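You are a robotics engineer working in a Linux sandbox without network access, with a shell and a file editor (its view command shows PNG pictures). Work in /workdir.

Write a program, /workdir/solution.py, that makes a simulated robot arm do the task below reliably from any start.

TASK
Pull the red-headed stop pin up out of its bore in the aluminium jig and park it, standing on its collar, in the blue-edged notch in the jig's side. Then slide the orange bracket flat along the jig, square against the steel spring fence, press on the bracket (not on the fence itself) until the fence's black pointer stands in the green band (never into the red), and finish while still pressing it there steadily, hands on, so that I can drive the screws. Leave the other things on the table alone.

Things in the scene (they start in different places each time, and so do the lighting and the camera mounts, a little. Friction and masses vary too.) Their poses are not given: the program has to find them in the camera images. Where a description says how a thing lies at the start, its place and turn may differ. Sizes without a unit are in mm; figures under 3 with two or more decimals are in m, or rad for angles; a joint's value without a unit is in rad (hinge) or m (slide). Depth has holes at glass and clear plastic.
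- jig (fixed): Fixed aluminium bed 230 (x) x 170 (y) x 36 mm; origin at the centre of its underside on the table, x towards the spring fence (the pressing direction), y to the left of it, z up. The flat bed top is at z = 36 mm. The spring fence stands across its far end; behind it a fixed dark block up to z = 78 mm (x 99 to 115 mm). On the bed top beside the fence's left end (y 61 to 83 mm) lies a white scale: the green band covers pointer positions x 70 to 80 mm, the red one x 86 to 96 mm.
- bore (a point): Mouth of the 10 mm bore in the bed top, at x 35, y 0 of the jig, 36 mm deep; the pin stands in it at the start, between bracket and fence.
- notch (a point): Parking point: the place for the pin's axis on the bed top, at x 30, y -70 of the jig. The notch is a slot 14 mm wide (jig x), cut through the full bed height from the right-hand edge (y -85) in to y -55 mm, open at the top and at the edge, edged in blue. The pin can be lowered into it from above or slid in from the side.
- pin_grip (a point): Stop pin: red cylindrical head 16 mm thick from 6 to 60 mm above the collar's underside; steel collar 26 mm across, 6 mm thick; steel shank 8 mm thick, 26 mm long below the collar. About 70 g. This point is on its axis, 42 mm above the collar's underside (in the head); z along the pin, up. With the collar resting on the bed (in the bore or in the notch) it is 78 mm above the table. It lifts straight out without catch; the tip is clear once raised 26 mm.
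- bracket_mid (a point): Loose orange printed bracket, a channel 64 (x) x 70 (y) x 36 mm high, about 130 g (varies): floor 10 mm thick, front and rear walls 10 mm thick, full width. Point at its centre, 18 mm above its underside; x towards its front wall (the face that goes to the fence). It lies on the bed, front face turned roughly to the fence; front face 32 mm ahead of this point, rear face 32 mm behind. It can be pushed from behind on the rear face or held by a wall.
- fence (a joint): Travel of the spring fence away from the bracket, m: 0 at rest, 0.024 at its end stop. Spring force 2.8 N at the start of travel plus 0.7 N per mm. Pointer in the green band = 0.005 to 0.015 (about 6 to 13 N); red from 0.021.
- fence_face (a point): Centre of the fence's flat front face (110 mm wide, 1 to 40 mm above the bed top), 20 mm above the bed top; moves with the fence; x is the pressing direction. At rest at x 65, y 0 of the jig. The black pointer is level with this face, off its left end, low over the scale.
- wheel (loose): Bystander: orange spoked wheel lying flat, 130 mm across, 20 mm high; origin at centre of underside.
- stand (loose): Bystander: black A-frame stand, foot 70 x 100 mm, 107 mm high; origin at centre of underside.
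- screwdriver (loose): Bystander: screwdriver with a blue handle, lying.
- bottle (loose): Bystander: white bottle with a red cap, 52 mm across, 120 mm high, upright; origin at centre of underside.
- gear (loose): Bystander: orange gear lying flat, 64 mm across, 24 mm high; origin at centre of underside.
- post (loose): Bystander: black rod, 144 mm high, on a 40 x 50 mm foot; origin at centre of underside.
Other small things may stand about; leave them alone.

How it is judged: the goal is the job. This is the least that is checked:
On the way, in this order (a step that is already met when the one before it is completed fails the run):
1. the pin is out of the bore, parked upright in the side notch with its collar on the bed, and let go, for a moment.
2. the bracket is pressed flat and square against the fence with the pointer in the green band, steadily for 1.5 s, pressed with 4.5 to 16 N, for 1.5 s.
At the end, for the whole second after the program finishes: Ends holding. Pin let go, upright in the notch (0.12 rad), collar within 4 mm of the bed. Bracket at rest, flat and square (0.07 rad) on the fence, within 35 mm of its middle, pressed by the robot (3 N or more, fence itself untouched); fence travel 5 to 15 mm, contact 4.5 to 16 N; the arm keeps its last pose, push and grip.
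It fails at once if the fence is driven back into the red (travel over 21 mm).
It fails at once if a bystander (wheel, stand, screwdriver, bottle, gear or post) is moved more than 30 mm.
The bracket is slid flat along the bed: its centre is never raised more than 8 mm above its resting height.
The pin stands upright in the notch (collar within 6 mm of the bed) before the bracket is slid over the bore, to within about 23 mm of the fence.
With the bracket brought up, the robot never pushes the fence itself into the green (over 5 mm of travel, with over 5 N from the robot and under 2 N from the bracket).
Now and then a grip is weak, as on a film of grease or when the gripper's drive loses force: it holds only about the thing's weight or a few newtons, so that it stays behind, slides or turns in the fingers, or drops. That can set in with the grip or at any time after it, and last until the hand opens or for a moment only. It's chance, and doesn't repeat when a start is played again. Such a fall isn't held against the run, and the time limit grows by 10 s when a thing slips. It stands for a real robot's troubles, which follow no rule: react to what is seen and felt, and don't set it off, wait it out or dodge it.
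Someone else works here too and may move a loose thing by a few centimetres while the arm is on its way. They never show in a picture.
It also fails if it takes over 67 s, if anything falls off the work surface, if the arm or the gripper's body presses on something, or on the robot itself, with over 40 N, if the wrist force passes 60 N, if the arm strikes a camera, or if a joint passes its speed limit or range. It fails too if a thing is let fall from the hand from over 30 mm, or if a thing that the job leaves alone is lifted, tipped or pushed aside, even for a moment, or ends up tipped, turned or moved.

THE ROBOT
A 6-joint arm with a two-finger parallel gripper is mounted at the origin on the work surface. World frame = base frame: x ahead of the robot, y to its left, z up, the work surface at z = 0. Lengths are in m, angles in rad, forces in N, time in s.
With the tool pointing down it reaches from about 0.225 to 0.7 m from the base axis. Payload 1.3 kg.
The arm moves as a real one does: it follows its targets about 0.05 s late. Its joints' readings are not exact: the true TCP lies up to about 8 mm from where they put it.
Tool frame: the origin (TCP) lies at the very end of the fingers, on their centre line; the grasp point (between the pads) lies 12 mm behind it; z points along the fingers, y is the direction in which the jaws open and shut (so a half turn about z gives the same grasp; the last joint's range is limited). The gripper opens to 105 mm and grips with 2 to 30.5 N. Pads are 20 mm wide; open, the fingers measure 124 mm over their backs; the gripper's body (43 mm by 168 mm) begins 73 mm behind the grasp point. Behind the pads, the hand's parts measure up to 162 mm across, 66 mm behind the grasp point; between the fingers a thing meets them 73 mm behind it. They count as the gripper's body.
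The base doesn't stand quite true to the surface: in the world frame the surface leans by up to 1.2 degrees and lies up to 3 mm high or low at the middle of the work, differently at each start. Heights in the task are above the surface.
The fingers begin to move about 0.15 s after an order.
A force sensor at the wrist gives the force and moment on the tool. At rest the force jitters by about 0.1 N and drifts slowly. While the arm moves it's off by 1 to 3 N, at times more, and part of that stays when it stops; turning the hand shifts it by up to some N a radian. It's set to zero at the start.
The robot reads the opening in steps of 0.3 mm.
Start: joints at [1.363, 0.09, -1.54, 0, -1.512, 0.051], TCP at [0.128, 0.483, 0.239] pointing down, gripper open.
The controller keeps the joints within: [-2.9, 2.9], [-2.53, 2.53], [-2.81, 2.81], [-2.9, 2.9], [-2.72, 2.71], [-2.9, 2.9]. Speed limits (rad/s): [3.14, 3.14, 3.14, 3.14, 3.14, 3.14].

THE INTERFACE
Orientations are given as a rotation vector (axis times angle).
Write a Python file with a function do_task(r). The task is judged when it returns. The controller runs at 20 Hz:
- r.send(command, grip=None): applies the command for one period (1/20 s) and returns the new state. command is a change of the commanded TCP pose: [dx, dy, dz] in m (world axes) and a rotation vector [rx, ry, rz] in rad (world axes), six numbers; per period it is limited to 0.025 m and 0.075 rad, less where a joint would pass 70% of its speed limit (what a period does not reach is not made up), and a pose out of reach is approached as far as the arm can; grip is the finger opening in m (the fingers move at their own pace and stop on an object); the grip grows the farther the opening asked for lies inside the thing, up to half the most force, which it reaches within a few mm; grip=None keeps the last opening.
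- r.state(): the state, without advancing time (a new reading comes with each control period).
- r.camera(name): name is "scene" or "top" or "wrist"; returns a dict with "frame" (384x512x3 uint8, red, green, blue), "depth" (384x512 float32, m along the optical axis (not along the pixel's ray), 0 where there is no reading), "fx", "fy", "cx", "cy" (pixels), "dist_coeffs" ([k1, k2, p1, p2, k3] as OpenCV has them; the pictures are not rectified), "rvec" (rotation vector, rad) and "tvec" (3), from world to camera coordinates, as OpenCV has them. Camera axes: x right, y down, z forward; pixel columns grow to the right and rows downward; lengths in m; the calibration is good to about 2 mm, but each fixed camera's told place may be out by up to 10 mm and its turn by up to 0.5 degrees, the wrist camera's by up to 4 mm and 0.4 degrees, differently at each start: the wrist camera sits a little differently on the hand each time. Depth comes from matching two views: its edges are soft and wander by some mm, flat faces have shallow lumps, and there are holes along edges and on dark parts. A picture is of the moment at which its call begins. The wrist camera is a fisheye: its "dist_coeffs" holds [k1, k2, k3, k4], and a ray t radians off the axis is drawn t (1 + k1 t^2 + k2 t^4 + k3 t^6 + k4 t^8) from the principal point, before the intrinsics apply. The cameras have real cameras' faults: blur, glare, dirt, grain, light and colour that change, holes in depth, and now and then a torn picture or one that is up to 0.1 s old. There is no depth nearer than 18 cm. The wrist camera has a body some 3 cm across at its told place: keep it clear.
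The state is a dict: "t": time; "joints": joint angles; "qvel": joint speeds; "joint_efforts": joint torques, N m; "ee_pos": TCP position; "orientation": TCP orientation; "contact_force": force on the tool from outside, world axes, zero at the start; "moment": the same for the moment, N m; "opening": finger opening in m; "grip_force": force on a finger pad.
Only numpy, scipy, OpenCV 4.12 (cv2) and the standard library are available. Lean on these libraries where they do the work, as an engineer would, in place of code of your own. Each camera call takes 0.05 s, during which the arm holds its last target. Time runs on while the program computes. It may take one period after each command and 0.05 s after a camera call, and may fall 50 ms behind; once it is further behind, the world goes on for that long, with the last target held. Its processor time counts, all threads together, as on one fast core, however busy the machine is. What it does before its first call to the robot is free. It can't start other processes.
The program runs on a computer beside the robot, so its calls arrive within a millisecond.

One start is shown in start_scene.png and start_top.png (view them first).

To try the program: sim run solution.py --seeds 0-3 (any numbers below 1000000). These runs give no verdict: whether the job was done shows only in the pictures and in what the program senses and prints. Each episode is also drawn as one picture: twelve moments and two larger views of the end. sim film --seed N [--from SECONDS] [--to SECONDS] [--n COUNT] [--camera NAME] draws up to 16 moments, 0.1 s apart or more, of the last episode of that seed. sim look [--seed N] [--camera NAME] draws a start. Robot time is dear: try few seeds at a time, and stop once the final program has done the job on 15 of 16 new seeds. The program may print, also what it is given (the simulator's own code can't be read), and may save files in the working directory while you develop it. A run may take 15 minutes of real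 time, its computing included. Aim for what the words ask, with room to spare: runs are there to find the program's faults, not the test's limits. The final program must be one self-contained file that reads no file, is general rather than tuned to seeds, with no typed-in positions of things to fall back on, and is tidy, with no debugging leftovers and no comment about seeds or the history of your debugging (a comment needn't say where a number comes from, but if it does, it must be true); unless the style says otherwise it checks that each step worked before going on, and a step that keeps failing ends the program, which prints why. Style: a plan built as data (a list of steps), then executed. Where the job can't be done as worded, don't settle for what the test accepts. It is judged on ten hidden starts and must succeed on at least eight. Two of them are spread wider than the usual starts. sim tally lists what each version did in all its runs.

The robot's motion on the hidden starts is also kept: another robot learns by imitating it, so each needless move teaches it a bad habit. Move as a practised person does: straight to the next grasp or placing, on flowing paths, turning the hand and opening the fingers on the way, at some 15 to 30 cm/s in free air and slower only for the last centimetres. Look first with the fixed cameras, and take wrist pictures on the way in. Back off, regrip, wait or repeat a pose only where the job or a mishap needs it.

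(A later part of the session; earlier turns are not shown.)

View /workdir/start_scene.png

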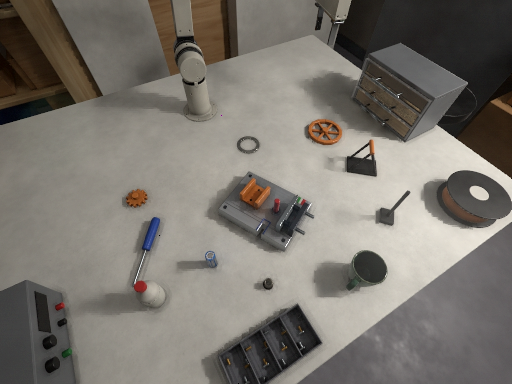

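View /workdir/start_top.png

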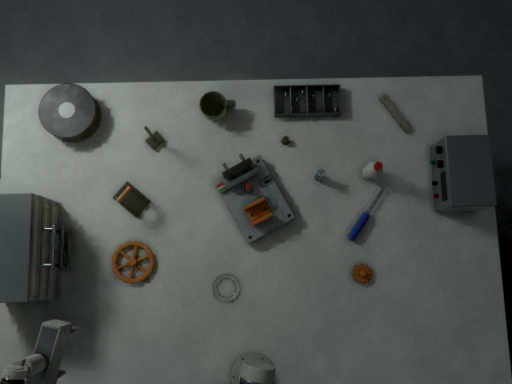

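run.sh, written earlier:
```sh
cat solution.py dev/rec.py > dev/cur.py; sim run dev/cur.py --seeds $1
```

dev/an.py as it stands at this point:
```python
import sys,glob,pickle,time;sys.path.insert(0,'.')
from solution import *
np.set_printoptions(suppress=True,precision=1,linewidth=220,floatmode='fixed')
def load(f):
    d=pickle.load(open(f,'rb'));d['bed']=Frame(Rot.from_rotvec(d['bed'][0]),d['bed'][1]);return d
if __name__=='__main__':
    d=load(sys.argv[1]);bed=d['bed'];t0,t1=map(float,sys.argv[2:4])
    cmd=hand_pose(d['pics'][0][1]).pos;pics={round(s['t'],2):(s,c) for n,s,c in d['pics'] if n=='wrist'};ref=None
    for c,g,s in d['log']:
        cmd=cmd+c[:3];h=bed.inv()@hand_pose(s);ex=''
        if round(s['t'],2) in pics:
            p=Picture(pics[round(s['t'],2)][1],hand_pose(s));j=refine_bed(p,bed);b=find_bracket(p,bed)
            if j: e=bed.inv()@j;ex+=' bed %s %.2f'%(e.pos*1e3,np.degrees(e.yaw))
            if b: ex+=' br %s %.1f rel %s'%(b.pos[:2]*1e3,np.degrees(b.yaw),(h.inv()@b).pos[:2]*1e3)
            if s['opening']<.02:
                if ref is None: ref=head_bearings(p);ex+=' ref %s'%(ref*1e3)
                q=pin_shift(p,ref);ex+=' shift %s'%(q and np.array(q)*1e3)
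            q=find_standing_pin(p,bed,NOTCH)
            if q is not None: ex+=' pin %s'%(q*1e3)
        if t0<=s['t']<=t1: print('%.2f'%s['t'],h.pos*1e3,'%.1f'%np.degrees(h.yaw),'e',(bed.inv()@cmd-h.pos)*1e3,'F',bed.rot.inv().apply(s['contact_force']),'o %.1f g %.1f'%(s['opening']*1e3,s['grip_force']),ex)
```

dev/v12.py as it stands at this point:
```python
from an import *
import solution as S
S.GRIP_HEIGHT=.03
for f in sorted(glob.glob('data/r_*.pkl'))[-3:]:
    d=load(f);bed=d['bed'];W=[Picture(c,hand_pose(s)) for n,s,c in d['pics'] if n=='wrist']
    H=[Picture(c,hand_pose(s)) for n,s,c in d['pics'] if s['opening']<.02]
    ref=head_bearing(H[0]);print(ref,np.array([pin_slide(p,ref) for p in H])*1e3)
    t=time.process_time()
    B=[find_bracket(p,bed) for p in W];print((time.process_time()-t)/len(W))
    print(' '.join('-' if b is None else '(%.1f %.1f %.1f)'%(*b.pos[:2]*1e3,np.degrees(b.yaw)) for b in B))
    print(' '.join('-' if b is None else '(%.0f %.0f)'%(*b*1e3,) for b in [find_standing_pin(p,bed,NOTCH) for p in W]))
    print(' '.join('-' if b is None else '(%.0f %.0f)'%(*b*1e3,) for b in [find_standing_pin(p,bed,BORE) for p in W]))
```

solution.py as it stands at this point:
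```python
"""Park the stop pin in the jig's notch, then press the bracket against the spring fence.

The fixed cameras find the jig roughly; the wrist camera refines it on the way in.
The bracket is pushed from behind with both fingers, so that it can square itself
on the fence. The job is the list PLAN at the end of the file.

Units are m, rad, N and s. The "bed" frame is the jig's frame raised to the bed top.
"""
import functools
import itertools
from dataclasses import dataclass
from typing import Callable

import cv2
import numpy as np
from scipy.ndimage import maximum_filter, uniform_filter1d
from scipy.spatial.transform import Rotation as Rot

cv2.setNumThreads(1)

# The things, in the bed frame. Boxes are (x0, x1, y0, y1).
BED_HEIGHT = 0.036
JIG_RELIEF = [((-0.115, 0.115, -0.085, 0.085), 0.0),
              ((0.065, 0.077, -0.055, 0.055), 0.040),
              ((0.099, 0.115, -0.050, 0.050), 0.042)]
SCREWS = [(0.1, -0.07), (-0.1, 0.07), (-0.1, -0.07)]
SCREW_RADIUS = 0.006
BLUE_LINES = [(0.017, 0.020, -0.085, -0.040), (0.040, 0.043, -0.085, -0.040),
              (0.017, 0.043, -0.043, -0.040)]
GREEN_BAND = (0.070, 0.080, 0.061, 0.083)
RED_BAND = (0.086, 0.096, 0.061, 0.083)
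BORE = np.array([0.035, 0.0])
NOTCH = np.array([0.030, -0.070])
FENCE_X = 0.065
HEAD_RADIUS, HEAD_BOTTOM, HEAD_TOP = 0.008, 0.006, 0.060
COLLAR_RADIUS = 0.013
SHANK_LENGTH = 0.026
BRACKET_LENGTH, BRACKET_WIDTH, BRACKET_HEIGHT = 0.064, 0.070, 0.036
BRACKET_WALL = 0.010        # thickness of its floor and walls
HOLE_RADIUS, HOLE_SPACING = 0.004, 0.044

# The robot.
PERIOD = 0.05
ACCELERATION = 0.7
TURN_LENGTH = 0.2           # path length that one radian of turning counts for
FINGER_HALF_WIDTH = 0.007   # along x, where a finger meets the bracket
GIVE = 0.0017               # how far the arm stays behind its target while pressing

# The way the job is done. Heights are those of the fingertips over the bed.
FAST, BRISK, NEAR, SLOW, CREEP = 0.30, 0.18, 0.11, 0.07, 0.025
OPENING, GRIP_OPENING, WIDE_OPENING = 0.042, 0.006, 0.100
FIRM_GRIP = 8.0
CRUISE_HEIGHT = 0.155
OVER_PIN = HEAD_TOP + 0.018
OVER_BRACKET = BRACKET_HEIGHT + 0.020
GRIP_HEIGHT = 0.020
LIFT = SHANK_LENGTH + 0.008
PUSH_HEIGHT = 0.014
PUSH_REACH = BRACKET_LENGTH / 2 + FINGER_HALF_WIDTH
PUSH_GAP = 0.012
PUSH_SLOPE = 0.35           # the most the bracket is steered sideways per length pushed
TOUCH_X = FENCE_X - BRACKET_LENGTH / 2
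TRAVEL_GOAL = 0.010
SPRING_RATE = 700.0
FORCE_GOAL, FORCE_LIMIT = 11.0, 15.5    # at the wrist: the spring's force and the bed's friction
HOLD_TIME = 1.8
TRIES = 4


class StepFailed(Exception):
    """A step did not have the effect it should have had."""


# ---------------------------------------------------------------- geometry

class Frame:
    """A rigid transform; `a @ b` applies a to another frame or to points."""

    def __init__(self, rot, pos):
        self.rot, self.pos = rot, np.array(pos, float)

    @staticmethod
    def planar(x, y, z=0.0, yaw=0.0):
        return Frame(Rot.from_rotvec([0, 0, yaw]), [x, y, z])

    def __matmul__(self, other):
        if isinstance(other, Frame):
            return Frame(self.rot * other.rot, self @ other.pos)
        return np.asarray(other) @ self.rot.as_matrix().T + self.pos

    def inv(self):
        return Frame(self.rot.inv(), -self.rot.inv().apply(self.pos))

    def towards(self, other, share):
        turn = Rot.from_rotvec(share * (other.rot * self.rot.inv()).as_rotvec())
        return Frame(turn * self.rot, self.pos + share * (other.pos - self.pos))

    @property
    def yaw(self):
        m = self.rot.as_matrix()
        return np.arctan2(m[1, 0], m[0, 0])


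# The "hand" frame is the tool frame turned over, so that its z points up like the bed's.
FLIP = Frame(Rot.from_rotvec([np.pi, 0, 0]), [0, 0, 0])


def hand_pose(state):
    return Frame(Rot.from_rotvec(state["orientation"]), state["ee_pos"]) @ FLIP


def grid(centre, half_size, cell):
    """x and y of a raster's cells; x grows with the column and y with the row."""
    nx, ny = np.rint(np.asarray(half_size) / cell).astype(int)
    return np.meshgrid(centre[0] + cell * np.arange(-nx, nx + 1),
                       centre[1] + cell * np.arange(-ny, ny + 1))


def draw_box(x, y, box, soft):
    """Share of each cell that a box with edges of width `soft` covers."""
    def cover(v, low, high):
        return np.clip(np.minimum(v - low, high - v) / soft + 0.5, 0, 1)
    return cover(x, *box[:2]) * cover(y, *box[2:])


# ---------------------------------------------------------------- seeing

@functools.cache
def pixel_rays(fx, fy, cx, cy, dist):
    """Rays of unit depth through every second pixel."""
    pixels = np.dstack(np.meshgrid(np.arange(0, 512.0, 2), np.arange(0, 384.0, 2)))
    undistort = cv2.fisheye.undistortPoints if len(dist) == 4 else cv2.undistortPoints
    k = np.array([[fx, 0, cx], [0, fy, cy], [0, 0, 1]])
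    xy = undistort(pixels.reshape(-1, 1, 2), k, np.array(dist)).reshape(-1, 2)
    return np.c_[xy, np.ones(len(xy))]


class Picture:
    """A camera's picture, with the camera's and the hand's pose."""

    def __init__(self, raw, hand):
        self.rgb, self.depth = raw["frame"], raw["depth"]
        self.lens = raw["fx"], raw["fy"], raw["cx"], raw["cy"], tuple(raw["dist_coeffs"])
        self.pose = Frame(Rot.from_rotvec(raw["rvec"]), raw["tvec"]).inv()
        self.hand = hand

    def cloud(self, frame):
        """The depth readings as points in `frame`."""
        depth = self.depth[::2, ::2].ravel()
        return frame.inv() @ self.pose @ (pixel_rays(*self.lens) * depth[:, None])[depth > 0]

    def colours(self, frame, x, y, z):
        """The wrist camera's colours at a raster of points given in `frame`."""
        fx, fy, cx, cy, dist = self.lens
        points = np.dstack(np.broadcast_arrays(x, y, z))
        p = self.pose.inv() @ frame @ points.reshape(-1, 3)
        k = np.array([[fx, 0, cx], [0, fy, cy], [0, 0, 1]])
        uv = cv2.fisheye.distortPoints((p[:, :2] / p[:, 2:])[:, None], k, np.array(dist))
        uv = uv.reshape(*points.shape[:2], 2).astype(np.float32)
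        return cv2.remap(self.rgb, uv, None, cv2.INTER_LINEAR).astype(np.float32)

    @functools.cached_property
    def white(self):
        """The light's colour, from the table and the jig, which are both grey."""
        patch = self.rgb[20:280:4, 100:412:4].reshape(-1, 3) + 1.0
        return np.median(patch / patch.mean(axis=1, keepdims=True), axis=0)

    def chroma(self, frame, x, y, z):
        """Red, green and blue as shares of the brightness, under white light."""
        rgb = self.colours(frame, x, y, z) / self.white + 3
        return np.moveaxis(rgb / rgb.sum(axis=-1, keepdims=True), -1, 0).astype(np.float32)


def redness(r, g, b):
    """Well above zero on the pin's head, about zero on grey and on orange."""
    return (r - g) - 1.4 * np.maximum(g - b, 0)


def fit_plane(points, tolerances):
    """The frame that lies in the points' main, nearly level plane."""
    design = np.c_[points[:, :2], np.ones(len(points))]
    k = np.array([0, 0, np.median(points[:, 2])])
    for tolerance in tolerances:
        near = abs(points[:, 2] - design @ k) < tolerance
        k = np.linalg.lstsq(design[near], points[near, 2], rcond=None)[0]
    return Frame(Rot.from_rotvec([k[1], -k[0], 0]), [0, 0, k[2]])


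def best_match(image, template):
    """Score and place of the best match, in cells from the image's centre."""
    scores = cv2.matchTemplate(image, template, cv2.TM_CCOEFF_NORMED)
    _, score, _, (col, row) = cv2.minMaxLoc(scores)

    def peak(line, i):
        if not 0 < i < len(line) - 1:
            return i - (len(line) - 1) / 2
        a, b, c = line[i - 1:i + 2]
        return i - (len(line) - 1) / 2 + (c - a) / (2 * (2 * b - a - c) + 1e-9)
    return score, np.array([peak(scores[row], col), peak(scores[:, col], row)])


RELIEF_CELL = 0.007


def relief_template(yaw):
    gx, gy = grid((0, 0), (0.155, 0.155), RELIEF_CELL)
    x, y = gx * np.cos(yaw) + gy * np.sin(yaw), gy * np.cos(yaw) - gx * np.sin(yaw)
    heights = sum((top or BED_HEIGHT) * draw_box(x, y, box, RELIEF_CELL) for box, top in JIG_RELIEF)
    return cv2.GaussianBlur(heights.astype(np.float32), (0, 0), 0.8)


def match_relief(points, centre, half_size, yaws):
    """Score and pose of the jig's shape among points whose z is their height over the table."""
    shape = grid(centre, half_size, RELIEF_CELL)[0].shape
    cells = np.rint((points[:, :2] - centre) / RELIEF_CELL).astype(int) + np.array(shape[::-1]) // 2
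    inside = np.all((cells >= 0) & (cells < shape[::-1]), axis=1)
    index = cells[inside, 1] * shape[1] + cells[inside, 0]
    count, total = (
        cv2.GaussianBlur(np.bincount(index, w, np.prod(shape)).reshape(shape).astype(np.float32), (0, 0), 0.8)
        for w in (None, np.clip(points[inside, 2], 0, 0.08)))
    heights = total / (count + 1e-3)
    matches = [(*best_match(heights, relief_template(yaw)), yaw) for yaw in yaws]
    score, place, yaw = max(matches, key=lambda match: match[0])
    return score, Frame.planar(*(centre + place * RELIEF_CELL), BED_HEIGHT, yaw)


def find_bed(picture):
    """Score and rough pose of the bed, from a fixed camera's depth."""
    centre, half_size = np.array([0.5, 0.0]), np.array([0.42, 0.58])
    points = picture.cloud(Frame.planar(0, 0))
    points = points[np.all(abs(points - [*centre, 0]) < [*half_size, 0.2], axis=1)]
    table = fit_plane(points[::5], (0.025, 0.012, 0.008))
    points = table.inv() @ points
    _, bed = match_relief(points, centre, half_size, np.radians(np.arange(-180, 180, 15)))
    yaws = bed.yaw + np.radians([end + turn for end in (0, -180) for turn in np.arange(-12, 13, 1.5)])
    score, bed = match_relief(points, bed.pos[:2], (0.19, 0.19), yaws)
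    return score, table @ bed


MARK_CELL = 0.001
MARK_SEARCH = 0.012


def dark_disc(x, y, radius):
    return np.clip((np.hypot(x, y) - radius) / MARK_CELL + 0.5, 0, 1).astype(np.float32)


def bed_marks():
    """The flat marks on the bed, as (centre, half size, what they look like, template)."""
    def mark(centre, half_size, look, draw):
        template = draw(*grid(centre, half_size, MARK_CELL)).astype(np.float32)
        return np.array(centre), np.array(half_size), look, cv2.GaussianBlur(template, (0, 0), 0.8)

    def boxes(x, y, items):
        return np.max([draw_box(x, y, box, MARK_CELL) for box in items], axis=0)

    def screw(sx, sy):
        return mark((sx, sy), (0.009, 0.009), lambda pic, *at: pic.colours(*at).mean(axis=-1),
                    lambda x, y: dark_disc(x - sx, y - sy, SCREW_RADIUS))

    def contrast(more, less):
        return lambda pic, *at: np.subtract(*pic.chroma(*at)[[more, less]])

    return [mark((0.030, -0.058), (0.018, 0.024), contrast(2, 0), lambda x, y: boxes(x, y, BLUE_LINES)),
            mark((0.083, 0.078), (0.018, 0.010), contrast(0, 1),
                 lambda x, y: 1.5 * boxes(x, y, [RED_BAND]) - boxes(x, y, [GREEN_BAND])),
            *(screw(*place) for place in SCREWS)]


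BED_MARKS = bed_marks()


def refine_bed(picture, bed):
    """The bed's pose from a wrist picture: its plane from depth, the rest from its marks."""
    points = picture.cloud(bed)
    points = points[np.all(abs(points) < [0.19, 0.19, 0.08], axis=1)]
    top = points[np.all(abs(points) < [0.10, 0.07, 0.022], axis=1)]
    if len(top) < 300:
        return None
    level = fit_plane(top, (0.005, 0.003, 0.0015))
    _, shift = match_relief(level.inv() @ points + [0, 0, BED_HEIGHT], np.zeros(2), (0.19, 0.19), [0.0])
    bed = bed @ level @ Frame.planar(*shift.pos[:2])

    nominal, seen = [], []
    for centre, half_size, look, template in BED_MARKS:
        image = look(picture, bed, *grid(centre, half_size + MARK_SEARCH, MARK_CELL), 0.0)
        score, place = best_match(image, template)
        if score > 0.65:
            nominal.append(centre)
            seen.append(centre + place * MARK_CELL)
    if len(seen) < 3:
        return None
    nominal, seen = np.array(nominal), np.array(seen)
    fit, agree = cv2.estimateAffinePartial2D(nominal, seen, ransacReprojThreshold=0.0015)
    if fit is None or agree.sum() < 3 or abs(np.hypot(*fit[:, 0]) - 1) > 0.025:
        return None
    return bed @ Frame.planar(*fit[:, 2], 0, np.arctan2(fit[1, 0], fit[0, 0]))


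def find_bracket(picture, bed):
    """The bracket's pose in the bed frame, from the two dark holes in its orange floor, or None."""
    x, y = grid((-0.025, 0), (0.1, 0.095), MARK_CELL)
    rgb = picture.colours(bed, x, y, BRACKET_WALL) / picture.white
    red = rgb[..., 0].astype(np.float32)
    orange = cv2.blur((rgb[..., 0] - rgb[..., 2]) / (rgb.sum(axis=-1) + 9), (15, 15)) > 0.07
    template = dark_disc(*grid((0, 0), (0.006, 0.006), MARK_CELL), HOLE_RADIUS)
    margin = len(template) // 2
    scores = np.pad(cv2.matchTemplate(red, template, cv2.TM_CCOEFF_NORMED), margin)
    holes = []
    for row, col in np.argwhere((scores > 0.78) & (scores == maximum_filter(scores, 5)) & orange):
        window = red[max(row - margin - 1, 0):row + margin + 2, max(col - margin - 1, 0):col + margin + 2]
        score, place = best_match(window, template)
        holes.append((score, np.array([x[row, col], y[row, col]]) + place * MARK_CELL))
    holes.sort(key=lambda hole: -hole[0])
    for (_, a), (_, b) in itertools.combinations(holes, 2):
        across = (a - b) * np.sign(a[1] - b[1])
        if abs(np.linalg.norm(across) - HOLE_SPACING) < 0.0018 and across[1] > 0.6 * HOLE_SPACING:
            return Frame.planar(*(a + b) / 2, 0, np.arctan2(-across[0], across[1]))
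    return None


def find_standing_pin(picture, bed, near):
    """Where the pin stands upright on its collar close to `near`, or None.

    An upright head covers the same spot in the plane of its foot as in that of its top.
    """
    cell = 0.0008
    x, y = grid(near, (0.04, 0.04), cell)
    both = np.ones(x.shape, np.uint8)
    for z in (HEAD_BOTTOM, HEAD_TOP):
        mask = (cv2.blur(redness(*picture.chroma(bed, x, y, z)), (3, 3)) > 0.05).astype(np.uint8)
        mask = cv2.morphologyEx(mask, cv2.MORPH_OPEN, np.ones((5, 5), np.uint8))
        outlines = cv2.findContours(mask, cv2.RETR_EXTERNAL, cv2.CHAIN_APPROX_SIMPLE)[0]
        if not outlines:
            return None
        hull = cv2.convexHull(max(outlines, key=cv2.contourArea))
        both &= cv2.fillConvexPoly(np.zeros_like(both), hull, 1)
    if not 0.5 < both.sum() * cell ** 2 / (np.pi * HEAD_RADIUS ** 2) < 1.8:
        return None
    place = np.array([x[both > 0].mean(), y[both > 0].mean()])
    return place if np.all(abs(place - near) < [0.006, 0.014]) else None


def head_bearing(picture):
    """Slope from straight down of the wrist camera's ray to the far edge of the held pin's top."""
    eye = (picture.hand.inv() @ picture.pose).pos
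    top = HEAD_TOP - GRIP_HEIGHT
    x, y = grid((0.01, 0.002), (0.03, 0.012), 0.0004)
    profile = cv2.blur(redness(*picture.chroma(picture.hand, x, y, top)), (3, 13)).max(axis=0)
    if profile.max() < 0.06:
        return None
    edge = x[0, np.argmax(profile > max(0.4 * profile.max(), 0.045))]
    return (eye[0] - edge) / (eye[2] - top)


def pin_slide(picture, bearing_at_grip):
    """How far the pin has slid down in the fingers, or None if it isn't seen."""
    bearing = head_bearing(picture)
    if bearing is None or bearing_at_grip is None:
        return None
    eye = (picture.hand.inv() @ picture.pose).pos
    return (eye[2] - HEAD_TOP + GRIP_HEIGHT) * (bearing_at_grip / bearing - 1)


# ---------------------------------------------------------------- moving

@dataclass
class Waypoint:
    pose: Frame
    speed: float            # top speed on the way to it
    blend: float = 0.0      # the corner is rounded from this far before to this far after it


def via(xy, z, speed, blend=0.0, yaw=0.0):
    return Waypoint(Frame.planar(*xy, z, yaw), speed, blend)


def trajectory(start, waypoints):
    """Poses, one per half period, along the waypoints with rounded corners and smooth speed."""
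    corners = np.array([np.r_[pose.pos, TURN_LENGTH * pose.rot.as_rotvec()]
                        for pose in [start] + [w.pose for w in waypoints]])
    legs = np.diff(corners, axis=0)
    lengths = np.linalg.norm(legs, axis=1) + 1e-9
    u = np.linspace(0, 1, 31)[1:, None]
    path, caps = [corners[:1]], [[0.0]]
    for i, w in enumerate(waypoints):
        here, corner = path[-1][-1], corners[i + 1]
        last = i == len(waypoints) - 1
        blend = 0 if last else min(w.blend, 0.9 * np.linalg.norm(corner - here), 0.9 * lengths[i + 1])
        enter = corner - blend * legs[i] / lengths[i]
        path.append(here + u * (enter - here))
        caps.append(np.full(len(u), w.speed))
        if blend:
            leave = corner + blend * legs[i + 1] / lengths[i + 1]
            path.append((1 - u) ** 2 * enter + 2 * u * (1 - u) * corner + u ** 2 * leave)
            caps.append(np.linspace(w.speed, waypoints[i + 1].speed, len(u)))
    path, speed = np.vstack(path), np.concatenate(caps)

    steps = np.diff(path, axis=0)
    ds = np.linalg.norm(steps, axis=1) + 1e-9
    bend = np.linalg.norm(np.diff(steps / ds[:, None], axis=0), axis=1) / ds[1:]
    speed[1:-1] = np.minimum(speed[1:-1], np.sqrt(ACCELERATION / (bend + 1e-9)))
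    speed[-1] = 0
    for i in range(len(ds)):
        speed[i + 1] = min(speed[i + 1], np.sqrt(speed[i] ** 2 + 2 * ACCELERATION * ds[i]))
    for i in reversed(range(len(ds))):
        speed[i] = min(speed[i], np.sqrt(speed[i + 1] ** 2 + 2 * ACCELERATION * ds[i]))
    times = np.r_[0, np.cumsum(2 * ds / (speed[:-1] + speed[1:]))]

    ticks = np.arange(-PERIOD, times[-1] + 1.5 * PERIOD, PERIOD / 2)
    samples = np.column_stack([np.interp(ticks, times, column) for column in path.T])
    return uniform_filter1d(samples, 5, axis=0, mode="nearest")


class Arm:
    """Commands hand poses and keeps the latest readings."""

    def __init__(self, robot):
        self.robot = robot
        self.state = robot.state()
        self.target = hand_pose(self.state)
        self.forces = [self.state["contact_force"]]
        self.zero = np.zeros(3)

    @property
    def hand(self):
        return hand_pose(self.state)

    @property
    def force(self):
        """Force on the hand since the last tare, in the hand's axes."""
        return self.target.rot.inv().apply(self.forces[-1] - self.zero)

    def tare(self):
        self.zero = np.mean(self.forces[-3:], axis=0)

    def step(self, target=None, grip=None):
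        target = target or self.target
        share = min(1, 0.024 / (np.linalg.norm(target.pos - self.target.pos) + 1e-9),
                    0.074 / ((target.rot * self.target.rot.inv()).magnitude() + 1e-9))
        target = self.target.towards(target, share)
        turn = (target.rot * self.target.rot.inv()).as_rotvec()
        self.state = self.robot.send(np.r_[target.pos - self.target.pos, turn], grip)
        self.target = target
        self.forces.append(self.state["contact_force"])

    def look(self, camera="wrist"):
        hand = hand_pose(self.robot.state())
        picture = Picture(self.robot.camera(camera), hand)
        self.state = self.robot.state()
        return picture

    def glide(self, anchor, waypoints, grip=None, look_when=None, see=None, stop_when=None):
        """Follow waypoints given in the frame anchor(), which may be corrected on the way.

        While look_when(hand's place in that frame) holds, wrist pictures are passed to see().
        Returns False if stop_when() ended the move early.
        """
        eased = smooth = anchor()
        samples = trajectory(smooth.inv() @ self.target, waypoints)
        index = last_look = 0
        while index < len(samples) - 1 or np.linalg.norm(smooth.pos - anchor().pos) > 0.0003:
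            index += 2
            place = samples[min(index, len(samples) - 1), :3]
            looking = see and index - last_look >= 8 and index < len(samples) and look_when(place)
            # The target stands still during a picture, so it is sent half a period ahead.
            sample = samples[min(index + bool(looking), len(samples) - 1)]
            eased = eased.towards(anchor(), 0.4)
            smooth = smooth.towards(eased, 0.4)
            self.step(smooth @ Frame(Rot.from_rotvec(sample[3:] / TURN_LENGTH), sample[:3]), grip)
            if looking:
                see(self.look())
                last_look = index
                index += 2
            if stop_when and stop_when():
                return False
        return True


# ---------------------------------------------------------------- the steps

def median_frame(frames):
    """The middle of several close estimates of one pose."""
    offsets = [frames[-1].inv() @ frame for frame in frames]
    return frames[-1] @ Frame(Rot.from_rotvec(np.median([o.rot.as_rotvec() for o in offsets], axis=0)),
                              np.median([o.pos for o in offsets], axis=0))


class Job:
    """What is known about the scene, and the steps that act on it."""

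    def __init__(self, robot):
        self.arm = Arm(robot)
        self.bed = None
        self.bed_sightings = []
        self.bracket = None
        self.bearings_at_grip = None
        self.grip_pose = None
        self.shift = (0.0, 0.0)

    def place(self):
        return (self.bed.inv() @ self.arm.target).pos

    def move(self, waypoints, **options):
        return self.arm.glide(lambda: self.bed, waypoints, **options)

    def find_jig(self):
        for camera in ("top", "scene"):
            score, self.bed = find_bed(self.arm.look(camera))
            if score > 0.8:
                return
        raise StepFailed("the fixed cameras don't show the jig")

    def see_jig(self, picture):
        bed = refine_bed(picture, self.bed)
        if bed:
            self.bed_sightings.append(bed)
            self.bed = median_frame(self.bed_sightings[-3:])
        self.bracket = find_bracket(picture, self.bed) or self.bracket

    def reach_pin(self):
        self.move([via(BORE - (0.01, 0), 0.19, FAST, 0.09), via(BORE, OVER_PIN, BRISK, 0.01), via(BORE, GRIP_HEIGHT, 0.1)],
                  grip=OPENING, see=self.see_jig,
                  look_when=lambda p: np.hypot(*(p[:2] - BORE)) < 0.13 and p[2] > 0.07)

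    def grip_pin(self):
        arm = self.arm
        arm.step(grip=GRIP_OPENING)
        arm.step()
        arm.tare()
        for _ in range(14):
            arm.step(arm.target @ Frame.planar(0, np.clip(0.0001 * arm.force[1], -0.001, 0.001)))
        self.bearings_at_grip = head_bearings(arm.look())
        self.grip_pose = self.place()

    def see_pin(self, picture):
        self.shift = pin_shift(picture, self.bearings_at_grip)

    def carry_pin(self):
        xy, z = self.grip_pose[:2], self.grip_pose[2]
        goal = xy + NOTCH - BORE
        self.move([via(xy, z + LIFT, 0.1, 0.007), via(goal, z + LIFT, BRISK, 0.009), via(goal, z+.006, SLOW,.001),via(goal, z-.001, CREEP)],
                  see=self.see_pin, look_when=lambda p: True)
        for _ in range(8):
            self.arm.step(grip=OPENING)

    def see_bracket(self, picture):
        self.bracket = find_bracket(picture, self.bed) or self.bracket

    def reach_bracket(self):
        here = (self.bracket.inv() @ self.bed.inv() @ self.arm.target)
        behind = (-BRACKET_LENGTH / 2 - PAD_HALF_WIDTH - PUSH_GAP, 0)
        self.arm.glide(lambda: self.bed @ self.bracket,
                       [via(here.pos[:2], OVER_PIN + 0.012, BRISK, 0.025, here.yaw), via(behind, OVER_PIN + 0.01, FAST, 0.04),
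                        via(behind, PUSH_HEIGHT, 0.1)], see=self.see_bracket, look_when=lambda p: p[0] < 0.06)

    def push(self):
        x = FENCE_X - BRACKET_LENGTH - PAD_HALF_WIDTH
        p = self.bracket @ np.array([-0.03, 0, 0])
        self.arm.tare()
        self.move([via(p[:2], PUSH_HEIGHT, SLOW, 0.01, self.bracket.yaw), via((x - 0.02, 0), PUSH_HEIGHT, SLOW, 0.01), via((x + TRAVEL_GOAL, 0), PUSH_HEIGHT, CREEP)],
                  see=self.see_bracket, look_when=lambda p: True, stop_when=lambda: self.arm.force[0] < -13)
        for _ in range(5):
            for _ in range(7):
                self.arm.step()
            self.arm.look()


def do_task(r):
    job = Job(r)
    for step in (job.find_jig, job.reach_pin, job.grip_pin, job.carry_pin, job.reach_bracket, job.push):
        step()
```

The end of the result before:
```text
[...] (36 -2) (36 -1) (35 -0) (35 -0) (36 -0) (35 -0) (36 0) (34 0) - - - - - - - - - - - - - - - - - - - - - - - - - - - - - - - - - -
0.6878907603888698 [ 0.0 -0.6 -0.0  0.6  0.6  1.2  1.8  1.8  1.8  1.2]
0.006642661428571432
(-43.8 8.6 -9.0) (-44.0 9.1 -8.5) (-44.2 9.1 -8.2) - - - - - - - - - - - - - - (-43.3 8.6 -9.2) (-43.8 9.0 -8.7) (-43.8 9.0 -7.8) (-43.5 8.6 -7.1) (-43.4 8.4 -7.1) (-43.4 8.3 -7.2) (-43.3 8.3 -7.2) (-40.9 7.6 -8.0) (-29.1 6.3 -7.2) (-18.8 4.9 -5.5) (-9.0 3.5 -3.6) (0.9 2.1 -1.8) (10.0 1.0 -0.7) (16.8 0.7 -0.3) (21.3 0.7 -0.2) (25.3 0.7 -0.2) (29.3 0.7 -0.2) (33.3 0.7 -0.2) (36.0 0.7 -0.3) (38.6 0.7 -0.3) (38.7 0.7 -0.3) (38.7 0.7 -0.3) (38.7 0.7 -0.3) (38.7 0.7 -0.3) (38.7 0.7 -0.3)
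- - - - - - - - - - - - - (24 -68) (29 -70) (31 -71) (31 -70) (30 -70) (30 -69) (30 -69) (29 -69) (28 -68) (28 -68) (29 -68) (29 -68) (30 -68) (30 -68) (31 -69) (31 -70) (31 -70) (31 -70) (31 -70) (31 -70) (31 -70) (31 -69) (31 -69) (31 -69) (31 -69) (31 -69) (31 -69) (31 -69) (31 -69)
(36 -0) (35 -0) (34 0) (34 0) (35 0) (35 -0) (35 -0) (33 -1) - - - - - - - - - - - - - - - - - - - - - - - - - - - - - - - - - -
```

```bash
cd /workdir; python - <<'E'
s=open('solution.py').read()
def rep(a,b):
    global s
    assert a in s,a
    s=s.replace(a,b)
rep("FORCE_GOAL, FORCE_LIMIT = 11.0, 15.5 ","FORCE_GOAL, FORCE_LIMIT = 11.5, 17.0 ")
rep('"""Poses, one per half period, along the waypoints with rounded corners and smooth speed."""','"""Rows of position and scaled turn, one per half period, along a rounded path at smooth speed."""')
s=s[:s.index('class Arm:')]+'''class Arm:
    """Commands hand poses and keeps the latest readings."""

    def __init__(self, robot):
        self.robot = robot
        self.state = robot.state()
        self.target = self.hand
        self.forces = [self.state["contact_force"]]
        self.zero = np.zeros(3)

    @property
    def hand(self):
        return hand_pose(self.state)

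    @property
    def force(self):
        """Force on the hand since the last tare, in the hand's axes."""
        return self.target.rot.inv().apply(self.forces[-1] - self.zero)

    def tare(self, readings=3):
        self.zero = np.mean(self.forces[-readings:], axis=0)

    def step(self, target=None, grip=None):
        """Spend one period going to `target`, or as far towards it as one period allows."""
        target = target or self.target
        share = min(1, 0.024 / (np.linalg.norm(target.pos - self.target.pos) + 1e-9),
                    0.074 / ((target.rot * self.target.rot.inv()).magnitude() + 1e-9))
        target = self.target.towards(target, share)
        turn = (target.rot * self.target.rot.inv()).as_rotvec()
        self.state = self.robot.send(np.r_[target.pos - self.target.pos, turn], grip)
        self.target = target
        self.forces.append(self.state["contact_force"])

    def halt(self):
        """Stop where the hand is, instead of running on to its target."""
        self.step(Frame(self.target.rot, self.hand.pos))

    def open(self, opening, enough):
        """Open the fingers and wait until they are `enough` apart."""
        for _ in range(20):
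            self.step(grip=opening)
            if self.state["opening"] > enough:
                return
        raise StepFailed("the fingers don't open")

    def close(self, opening):
        """Close the fingers on a thing, giving way sideways so that they centre on it."""
        self.step(grip=opening)
        self.step()
        self.tare()
        gripping = 0
        for _ in range(16):
            side = self.force[1] if abs(self.force[1]) > 1 else 0.0
            self.step(self.target @ Frame.planar(0, np.clip(0.00015 * side, -0.001, 0.001)))
            gripping += self.state["grip_force"] > FIRM_GRIP
            if gripping >= 2 and abs(self.force[1]) < 2:
                return

    def look(self, camera="wrist"):
        hand = hand_pose(self.robot.state())
        picture = Picture(self.robot.camera(camera), hand)
        self.state = self.robot.state()
        return picture

    def glide(self, anchor, waypoints, grip=None, see=None, see_when=None, stop_when=None):
        """Follow waypoints given in the frame anchor(), which may be corrected on the way.

        Wrist pictures are passed to see(), as long as see_when() holds if that is given.
        stop_when() is asked in every period; it may end the move or raise StepFailed.
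        """
        eased = smooth = anchor()
        samples = trajectory(smooth.inv() @ self.target, waypoints)
        last, index, last_look = len(samples) - 1, 0, 0
        while index < last or np.linalg.norm(smooth.pos - anchor().pos) > 0.0005:
            index += 2
            looking = bool(see and last_look + 6 <= index < last and (not see_when or see_when()))
            # The target stands still during a picture, so it is sent half a period ahead.
            sample = samples[min(index + looking, last)]
            eased = eased.towards(anchor(), 0.4)
            smooth = smooth.towards(eased, 0.4)
            self.step(smooth @ Frame(Rot.from_rotvec(sample[3:] / TURN_LENGTH), sample[:3]), grip)
            if looking:
                see(self.look())
                last_look = index
                index += 2
            if stop_when and stop_when():
                self.halt()
                return


# ---------------------------------------------------------------- the steps

def median_frame(frames):
    """The middle of several estimates of one pose."""
    offsets = [frames[-1].inv() @ frame for frame in frames]
    return frames[-1] @ Frame(Rot.from_rotvec(np.median([o.rot.as_rotvec() for o in offsets], axis=0)),
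                              np.median([o.pos for o in offsets], axis=0))


class Job:
    """What is known about the scene, and the steps that act on it."""

    def __init__(self, robot):
        self.arm = Arm(robot)
        self.bed = None
        self.bed_sightings = []
        self.bracket_sightings = []
        self.pin_at = "bore"            # "bore", "hand", "notch" or "unknown"
        self.grip_place = None          # where the hand was when it took the pin
        self.bearing_at_grip = None
        self.slide = 0.0                # how far the pin has slid down in the fingers since
        self.notch_offsets = itertools.cycle((-0.004, 0.004, -0.007))

    # What is known.

    @property
    def hand(self):
        """The hand's pose in the bed frame, as read."""
        return self.bed.inv() @ self.arm.hand

    @property
    def aim(self):
        """The hand's pose in the bed frame, as commanded."""
        return self.bed.inv() @ self.arm.target

    @property
    def bracket(self):
        return median_frame(self.bracket_sightings[-3:])

    @property
    def collar_height(self):
        return self.hand.pos[2] - self.grip_place[2] - self.slide

    @property
    def pin_between_fingers(self):
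        return abs(self.arm.state["opening"] - 2 * HEAD_RADIUS) < 0.005

    def pin_in_bore(self):
        return self.pin_at == "bore"

    def pin_in_hand(self):
        return self.pin_at == "hand"

    def bracket_out_of_line(self):
        """Whether pushing alone can't steer the bracket past the parked pin to the fence's middle."""
        if not self.bracket_sightings:
            return False
        x, y, _ = self.bracket.pos
        run_to_pin = max(NOTCH[0] - COLLAR_RADIUS - BRACKET_LENGTH / 2 - x, 0)
        lowest_y = NOTCH[1] + COLLAR_RADIUS + BRACKET_WIDTH / 2 + 0.006
        return (y + PUSH_SLOPE * run_to_pin < lowest_y
                or abs(y) - PUSH_SLOPE * max(TOUCH_X - PUSH_GAP - x, 0) > 0.015)

    # What is taken from wrist pictures.

    def see_jig(self, picture):
        bed = refine_bed(picture, self.bed)
        if bed:
            self.bed_sightings.append(bed)
            self.bed = median_frame(self.bed_sightings[-3:])
            self.see_bracket(picture)

    def see_bracket(self, picture):
        bracket = find_bracket(picture, self.bed)
        if bracket:
            self.bracket_sightings.append(bracket)
        return bracket

    def see_standing_pin(self, picture):
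        for name, place in (("notch", NOTCH), ("bore", BORE)):
            if self.pin_at == "unknown" and find_standing_pin(picture, self.bed, place) is not None:
                self.pin_at = name

    def see_held_pin(self, picture):
        slide = pin_slide(picture, self.bearing_at_grip)
        if slide is not None:
            self.slide = slide

    # Pieces of moves.

    def move(self, waypoints, **options):
        self.arm.glide(lambda: self.bed, waypoints, **options)

    def rise(self, height):
        """The waypoint that takes the hand straight up to `height`, if it is lower."""
        aim = self.aim
        return [via(aim.pos[:2], height, BRISK, 0.025, aim.yaw)] if aim.pos[2] < height - 0.005 else []

    def landed(self):
        return self.arm.force[2] > 3.5

    def mind_the_fingers(self):
        if self.arm.force[2] > 9:
            raise StepFailed("a finger has landed on something")

    def into_notch(self, offset):
        """Waypoints that lift the held pin's tip clear, take it over the notch and lower it."""
        level = self.grip_place[2] + self.slide
        goal = self.grip_place[:2] + NOTCH - BORE + (offset, 0)
        return [via(self.aim.pos[:2], level + LIFT, SLOW, 0.006), via(goal, level + LIFT, BRISK, 0.008),
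                via(goal, level + 0.003, SLOW, 0.001), via(goal, level - 0.001, CREEP)]

    def pin_is_down(self):
        return not self.pin_between_fingers or (self.hand.pos[1] < NOTCH[1] + 0.008 and self.landed())

    # The steps.

    def find_jig(self):
        for camera in ("top", "scene"):
            score, self.bed = find_bed(self.arm.look(camera))
            if score > 0.85:
                return
        raise StepFailed("the fixed cameras don't show the jig")

    def reach_pin(self):
        def jig_in_view():
            place = self.hand.pos
            return np.linalg.norm(place[:2] - BORE) < 0.16 and place[2] > OVER_PIN

        def watch():
            self.mind_the_fingers()
            if self.aim.pos[2] < OVER_PIN + 0.015 and not self.bed_sightings:
                raise StepFailed("the wrist camera doesn't show the jig's marks")

        cruise = [] if self.bed_sightings else [via(BORE - (0.005, 0), CRUISE_HEIGHT, FAST, 0.07)]
        self.move(cruise + [via(BORE, OVER_PIN, BRISK, 0.015), via(BORE, GRIP_HEIGHT, NEAR)],
                  grip=OPENING, see=self.see_jig, see_when=jig_in_view, stop_when=watch)

    def grip_pin(self):
        self.arm.close(GRIP_OPENING)
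        self.pin_at, self.grip_place, self.slide = "hand", self.aim.pos, 0.0
        self.bearing_at_grip = head_bearing(self.arm.look())
        if not self.pin_between_fingers:
            raise StepFailed("the fingers have closed beside the pin")
        if self.arm.state["grip_force"] < FIRM_GRIP:
            raise StepFailed("the grip is weak")

    def carry_pin(self):
        slide_before = self.slide

        def watch():
            from_bore = self.grip_place[1] - self.hand.pos[1]
            slipping = self.slide > slide_before + 0.004 or self.arm.state["grip_force"] < FIRM_GRIP
            if from_bore < 0.04 and slipping and self.collar_height < SHANK_LENGTH - 0.004:
                raise StepFailed("the pin slips before it is out of the bore")
            if from_bore < 0.02 and self.arm.force[1] > 9:
                raise StepFailed("the pin's tip has caught in the bore")
            return self.pin_is_down()

        self.arm.tare()
        self.move(self.into_notch(0.0), see=self.see_held_pin, stop_when=watch)

    def seat_pin(self):
        for _ in range(2):
            self.see_held_pin(self.arm.look())
            if not self.pin_between_fingers or self.collar_height < 0.006:
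                return
        raise StepFailed("the pin's collar is not down on the bed")

    def release_pin(self):
        self.arm.open(OPENING, enough=0.019)
        self.pin_at = "unknown"

    def line_up_bracket(self):
        """Take the bracket by the ends of its rear wall and slide it onto the jig's middle line."""
        wall = ((BRACKET_WALL - BRACKET_LENGTH) / 2, 0)
        self.descend_at_bracket(wall, WIDE_OPENING)
        self.arm.close(BRACKET_WIDTH - 0.008)
        self.move([via((self.aim.pos[0], 0), PUSH_HEIGHT, SLOW)])
        self.arm.open(WIDE_OPENING, enough=BRACKET_WIDTH + 0.01)
        self.bracket_sightings = []
        self.move(self.rise(OVER_BRACKET + 0.01), see=self.see_bracket)
        if self.bracket_out_of_line():
            raise StepFailed("the bracket is still out of line")

    def descend_at_bracket(self, spot, opening):
        """Go over the pin and the bracket and down at `spot`, which is given in the bracket's frame."""
        if not self.bracket_sightings:
            raise StepFailed("the bracket hasn't been seen")
        beside_pin = np.linalg.norm(self.aim.pos[:2] - NOTCH) < 0.04
        height = OVER_PIN + 0.008 if beside_pin else OVER_BRACKET + 0.01
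        bracket = self.bracket
        rise = [Waypoint(bracket.inv() @ w.pose, w.speed, w.blend) for w in self.rise(height)]
        known = len(self.bracket_sightings)

        def clear_of_things():
            return self.hand.pos[2] > height - 0.02 or (bracket.inv() @ self.hand).pos[0] < spot[0] + 0.01

        def see(picture):
            nonlocal bracket
            self.see_standing_pin(picture)
            if self.see_bracket(picture):
                jump = np.linalg.norm(self.bracket.pos - bracket.pos)
                if jump > 0.008 and self.hand.pos[2] < OVER_BRACKET + 0.015:
                    raise StepFailed("the bracket has been moved")
                bracket = self.bracket

        def watch():
            self.mind_the_fingers()
            if self.aim.pos[2] < height - 0.03 and clear_of_things() and len(self.bracket_sightings) == known:
                raise StepFailed("the bracket is out of sight")

        self.arm.glide(lambda: self.bed @ bracket,
                       rise + [via(spot, height, FAST, 0.035), via(spot, PUSH_HEIGHT, NEAR)],
                       grip=opening, see=see, see_when=clear_of_things, stop_when=watch)
        if self.pin_at != "notch":
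            raise StepFailed("the pin is not standing in the notch")

    def reach_bracket(self):
        self.descend_at_bracket((-PUSH_REACH - PUSH_GAP, 0), OPENING)
        if self.bracket_out_of_line():
            raise StepFailed("the bracket is out of line")

    def slide_bracket(self):
        """Push the bracket up to the fence, steering it square on the way, and on into the spring."""
        start = self.bracket
        x, y, _ = start.pos
        lined_up_x = max(min(x + max(abs(y) / PUSH_SLOPE, 0.045), TOUCH_X - PUSH_GAP), x + 0.002)
        end_y = y - np.clip(y, *PUSH_SLOPE * (lined_up_x - x) * np.array([-1, 1]))
        touch = start @ [-PUSH_REACH, 0, 0]
        reaches, astray = [PUSH_REACH], []

        def see(picture):
            bracket = self.see_bracket(picture)
            if bracket:
                ahead = picture.hand.inv() @ self.bed @ bracket
                astray.append(abs(ahead.pos[1]) > 0.014 or abs(ahead.yaw) > 0.2)
                if self.hand.pos[0] > touch[0] + 0.006 and abs(ahead.pos[0] - PUSH_REACH) < 0.007:
                    reaches.append(ahead.pos[0])
                if astray[-2:] == [True, True]:
                    raise StepFailed("the bracket is not in front of the fingers")

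        def watch():
            if self.hand.pos[0] + PUSH_REACH < TOUCH_X - 0.008:
                if -self.arm.force[0] > 7:
                    raise StepFailed("the bracket is blocked")
                self.arm.tare(8)
            return -self.arm.force[0] > FORCE_LIMIT

        def behind(bracket_x, speed, blend=0.0):
            return via((bracket_x - PUSH_REACH, end_y), PUSH_HEIGHT, speed, blend)

        self.arm.tare()
        self.arm.glide(lambda: self.bed @ Frame.planar(PUSH_REACH - np.median(reaches[-3:]), 0),
                       [via(touch[:2], PUSH_HEIGHT, SLOW, 0.005, start.yaw), behind(lined_up_x, NEAR, 0.008),
                        behind(max(TOUCH_X - 0.004, lined_up_x + 0.002), SLOW, 0.002),
                        behind(TOUCH_X + TRAVEL_GOAL + GIVE, CREEP)], see=see, stop_when=watch)

    def travel_missing(self):
        """How much farther the fence should go, from the bracket's place or else from the force."""
        bracket = self.see_bracket(self.arm.look())
        self.arm.step()
        force = -self.arm.force[0]
        if not bracket:
            return (FORCE_GOAL - force) / SPRING_RATE
        if abs(bracket.yaw) > 0.05 or abs(bracket.pos[1]) > 0.028:
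            raise StepFailed("the bracket is not square on the middle of the fence")
        return min(TOUCH_X + TRAVEL_GOAL - bracket.pos[0], (FORCE_LIMIT - force) / SPRING_RATE)

    def trim_press(self):
        self.arm.step()
        for _ in range(4):
            missing = self.travel_missing()
            if abs(missing) < 0.002:
                return
            goal = self.aim.pos[:2] + (np.clip(missing, -0.004, 0.004), 0)
            self.move([via(goal, PUSH_HEIGHT, CREEP)])
        raise StepFailed("the pointer doesn't settle in the green band")

    def hold_press(self):
        for _ in range(round(HOLD_TIME / PERIOD)):
            self.arm.step()
        force = -self.arm.force[0]
        if force < 5.5 or abs(self.travel_missing()) > 0.003:
            raise StepFailed("the press has not held")
        print(f"Holding the bracket: fence travel {1000 * (self.bracket.pos[0] - TOUCH_X):.1f} mm, "
              f"{force:.1f} N at the wrist.")

    # The recoveries.

    def look_around(self):
        """Rise over the bed and look for the jig, the bracket and the pin, if one of them is missing."""
        def see(picture):
            self.see_jig(picture)
            self.see_standing_pin(picture)

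        self.arm.halt()
        if self.pin_at == "notch" and self.bracket_sightings:
            return
        self.move(self.rise(0.11) + [via((-0.03, 0), 0.13, BRISK)], grip=OPENING, see=see)
        see(self.arm.look())
        if self.pin_at == "unknown":
            raise JobFailed("the pin stands neither in the bore nor in the notch")

    def set_pin_back(self):
        """Lower the pin into the bore again and open the hand for a new grip."""
        self.arm.halt()
        self.see_held_pin(self.arm.look())
        over_bore = self.grip_place[:2]
        if self.pin_between_fingers and self.collar_height > 0.003:
            self.move([via(over_bore, self.aim.pos[2], SLOW, 0.003),
                       via(over_bore, self.grip_place[2] + self.slide, SLOW)], stop_when=self.landed)
            self.see_held_pin(self.arm.look())
            if self.pin_between_fingers and self.collar_height > SHANK_LENGTH - 0.004:
                return      # the tip stands on the bed, so the pin would fall if let go
        self.arm.open(OPENING, enough=0.025)
        self.pin_at = "bore"
        self.move([via(BORE, self.aim.pos[2], SLOW, 0.005), via(BORE, GRIP_HEIGHT, NEAR)])

    def lower_pin_again(self):
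        """Lift the pin's tip off the notch's edge and lower it a little to one side."""
        self.move(self.into_notch(next(self.notch_offsets)), see=self.see_held_pin, stop_when=self.pin_is_down)

    def back_off(self):
        self.arm.halt()
        aim = self.aim
        self.move([Waypoint(aim @ Frame.planar(-PUSH_GAP - TRAVEL_GOAL, 0), SLOW)], see=self.see_bracket)


# ---------------------------------------------------------------- the plan

@dataclass
class Step:
    name: str
    act: Callable                   # raises StepFailed if its check fails
    needed: Callable = None         # the step is skipped unless this holds
    recover: Callable = None        # done after a failure ...
    resume: str = None              # ... before going on from this step (or from the failed one)


PLAN = [
    Step("find the jig", Job.find_jig),
    Step("reach the pin", Job.reach_pin, Job.pin_in_bore, Job.look_around),
    Step("grip the pin", Job.grip_pin, Job.pin_in_bore, Job.set_pin_back),
    Step("carry the pin to the notch", Job.carry_pin, Job.pin_in_hand, Job.set_pin_back, "grip the pin"),
    Step("seat the pin", Job.seat_pin, Job.pin_in_hand, Job.lower_pin_again),
    Step("let the pin go", Job.release_pin, Job.pin_in_hand),
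    Step("line the bracket up", Job.line_up_bracket, Job.bracket_out_of_line, Job.look_around, "reach the pin"),
    Step("get behind the bracket", Job.reach_bracket, None, Job.look_around, "reach the pin"),
    Step("slide the bracket to the fence", Job.slide_bracket, None, Job.back_off, "line the bracket up"),
    Step("press into the green band", Job.trim_press, None, Job.back_off, "line the bracket up"),
    Step("hold the press", Job.hold_press, None, None, "press into the green band"),
]


def execute(plan, job):
    names = [step.name for step in plan]
    failures = dict.fromkeys(names, 0)
    index = 0
    while index < len(plan):
        step = plan[index]
        try:
            if not step.needed or step.needed(job):
                step.act(job)
            index += 1
        except StepFailed as failure:
            failures[step.name] += 1
            if failures[step.name] == TRIES:
                raise JobFailed(f"'{step.name}' failed {TRIES} times: {failure}") from None
            print(f"{job.arm.state['t']:.1f} s, {step.name}: {failure}; trying again.")
            if step.recover:
                step.recover(job)
            index = names.index(step.resume or step.name)


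def do_task(r):
    try:
        execute(PLAN, Job(r))
    except (JobFailed, StepFailed) as failure:
        print(f"Giving up: {failure}.")
'''
rep('''should have had."""
''','''should have had."""


class JobFailed(Exception):
    """The job can't be carried on."""
''')
rep('''            if self.aim.pos[2] < height - 0.03 and clear_of_things() and len(self.bracket_sightings) == known:
''','''            going_down = self.aim.pos[2] < min(self.hand.pos[2] - 0.004, OVER_BRACKET - 0.005)
            if going_down and len(self.bracket_sightings) == known:
                self.bracket_sightings = []
''')
open('solution.py','w').write(s)
E
cat > dev/an.py <<'E'
import sys,glob,pickle,time;sys.path.insert(0,'.')
from solution import *
np.set_printoptions(suppress=True,precision=1,linewidth=220,floatmode='fixed')
def load(f):
    d=pickle.load(open(f,'rb'));d['bed']=Frame(Rot.from_rotvec(d['bed'][0]),d['bed'][1]);return d
if __name__=='__main__':
    d=load(sys.argv[1]);bed=d['bed'];t0,t1=map(float,sys.argv[2:4])
    cmd=hand_pose(d['pics'][0][1]).pos;pics={round(s['t'],2):(s,c) for n,s,c in d['pics'] if n=='wrist'};ref=None
    for c,g,s in d['log']:
        cmd=cmd+c[:3];h=bed.inv()@hand_pose(s);ex=''
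        if s['opening']>.025: ref=None
        if round(s['t'],2) in pics:
            p=Picture(pics[round(s['t'],2)][1],hand_pose(s));j=refine_bed(p,bed);b=find_bracket(p,bed)
            if j: e=bed.inv()@j;ex+=' bed %s %.2f'%(e.pos*1e3,np.degrees(e.yaw))
            if b: ex+=' br %s %.1f'%(b.pos[:2]*1e3,np.degrees(b.yaw))
            if s['opening']<.02:
                if ref is None: ref=head_bearing(p);ex+=' ref %s'%ref
                q=pin_slide(p,ref);ex+=' slide %s'%(q and round(q*1e3,1))
            q=find_standing_pin(p,bed,NOTCH)
            if q is not None: ex+=' pin %s'%(q*1e3)
        if t0<=s['t']<=t1: print('%.2f'%s['t'],h.pos*1e3,'%.1f'%np.degrees(h.yaw),'e',(bed.inv()@cmd-h.pos)*1e3,'F',bed.rot.inv().apply(s['contact_force']),'o %.1f g %.1f'%(s['opening']*1e3,s['grip_force']),ex)
E
cat > dev/summ.py <<'E'
from an import *
n=int(sys.argv[1]);tiles=[]
for f in sorted(glob.glob('data/r_*.pkl'))[-n:]:
    d=load(f);bed=d['bed'];W=[(s,Picture(c,hand_pose(s))) for n,s,c in d['pics'] if n=='wrist']
    H=[p for s,p in W if s['opening']<.02];ref=head_bearing(H[0]);sl=[pin_slide(p,ref) for p in H]
    early=[b for b in (find_bracket(p,bed) for s,p in W if s['t']<4) if b]
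    t_rel=max(s['t'] for s,p in W if s['opening']<.02)
    late=[b for b in (find_bracket(p,bed) for s,p in W if s['t']>t_rel) if b]
    fb=lambda b:'(%.0f %.0f %.1f)'%(*b.pos[:2]*1e3,np.degrees(b.yaw))
    pin=find_standing_pin(W[-1][1],bed,NOTCH)
    print(f[5:],'jig',bed.pos[:2].round(2)*100,round(np.degrees(bed.yaw)),'nbed',sum(refine_bed(p,bed) is not None for s,p in W if s['t']<4),'ref %.2f'%ref,'slide',np.array([min(x for x in sl if x is not None),max(x for x in sl if x is not None)])*1e3,sl.count(None),'gmin %.1f'%min(s['grip_force'] for s,p in W if s['opening']<.02),len(early),early and fb(early[0]),[fb(b) for b in late[:1]+late[2:3]+late[-1:]],'pin',pin is not None and pin*1e3)
    p=W[-1][1];X,Y=np.meshgrid(np.arange(.11,-.03,-.0005)[:280],np.arange(.1,-.1,-.0005),indexing='ij')
    im=p.colours(bed,X,Y,.0)[...,::-1];im=np.clip(im*130/np.median(im),0,255).astype(np.uint8).copy();cv2.putText(im,f[-10:-4],(5,270),0,.5,(0,255,255));tiles.append(im)
while len(tiles)%4: tiles.append(0*tiles[0])
cv2.imwrite('pics/ends.png',np.vstack([np.hstack(tiles[i:i+4]) for i in range(0,len(tiles),4)]))
E
sh dev/run.sh 3-6; python dev/summ.py 4
```

```text
seed 3: ran (13.42 s, 0.07 s of it while the program computed)
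  peaks (forces smoothed over 0.04 s; joint_speed as a share of its limit): {'wrist_N': 12.57, 'joint_speed': 0.44}
  printed:
    Holding the bracket: fence travel 9.2 mm, 9.3 N at the wrist.
    data/r_1799218020861.pkl
seed 4: ran (13.52 s, 0.07 s of it while the program computed)
  peaks (forces smoothed over 0.04 s; joint_speed as a share of its limit): {'wrist_N': 10.88, 'joint_speed': 0.34}
  printed:
    Holding the bracket: fence travel 8.7 mm, 8.7 N at the wrist.
    data/r_1799218020884.pkl
seed 5: ran (13.8 s, 0.05 s of it while the program computed)
  peaks (forces smoothed over 0.04 s; joint_speed as a share of its limit): {'wrist_N': 13.78, 'joint_speed': 0.35}
  printed:
    Holding the bracket: fence travel 8.9 mm, 10.1 N at the wrist.
    data/r_1799218021720.pkl
seed 6: ran (13.9 s)
  peaks (forces smoothed over 0.04 s; joint_speed as a share of its limit): {'wrist_N': 13.57, 'joint_speed': 0.43}
  printed:
    Holding the bracket: fence travel 7.4 mm, 11.4 N at the wrist.
    data/r_1799218023345.pkl
seed 3 drawn, picture: /workdir/pics/film_20_3.png
seed 4 drawn, picture: /workdir/pics/film_20_4.png
seed 5 drawn, picture: /workdir/pics/film_20_5.png
seed 6 drawn, picture: /workdir/pics/film_20_6.png
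4 run
r_1799218020861.pkl jig [58.0 -1.0] 5 nbed 8 ref 0.75 slide [-0.0  1.1] 0 gmin 15.2 3 (-40 -7 0.1) ['(-39 -8 -0.4)', '(-39 -8 0.1)', '(42 -1 -0.1)'] pin [ 31.1 -69.8]
r_1799218020884.pkl jig [65.0  7.0] -26 nbed 8 ref 0.76 slide [-0.0  2.1] 0 gmin 15.2 3 (-36 1 -0.8) ['(-36 1 -1.5)', '(-36 1 -0.4)', '(42 1 -0.2)'] pin [ 31.8 -67.2]
r_1799218021720.pkl jig [53.0 -5.0] -14 nbed 8 ref 0.75 slide [-0.5  0.5] 0 gmin 15.2 5 (-54 10 -3.7) ['(-54 9 -3.8)', '(-54 9 -3.6)', '(42 -0 0.0)'] pin [ 30.7 -69.7]
r_1799218023345.pkl jig [65.0  6.0] -8 nbed 8 ref 0.76 slide [-15.7   2.2] 0 gmin 11.8 1 (-41 -7 3.0) ['(-41 -8 2.5)', '(27 -2 -0.9)', '(44 -2 -1.1)'] pin [ 31.0 -70.4]
```

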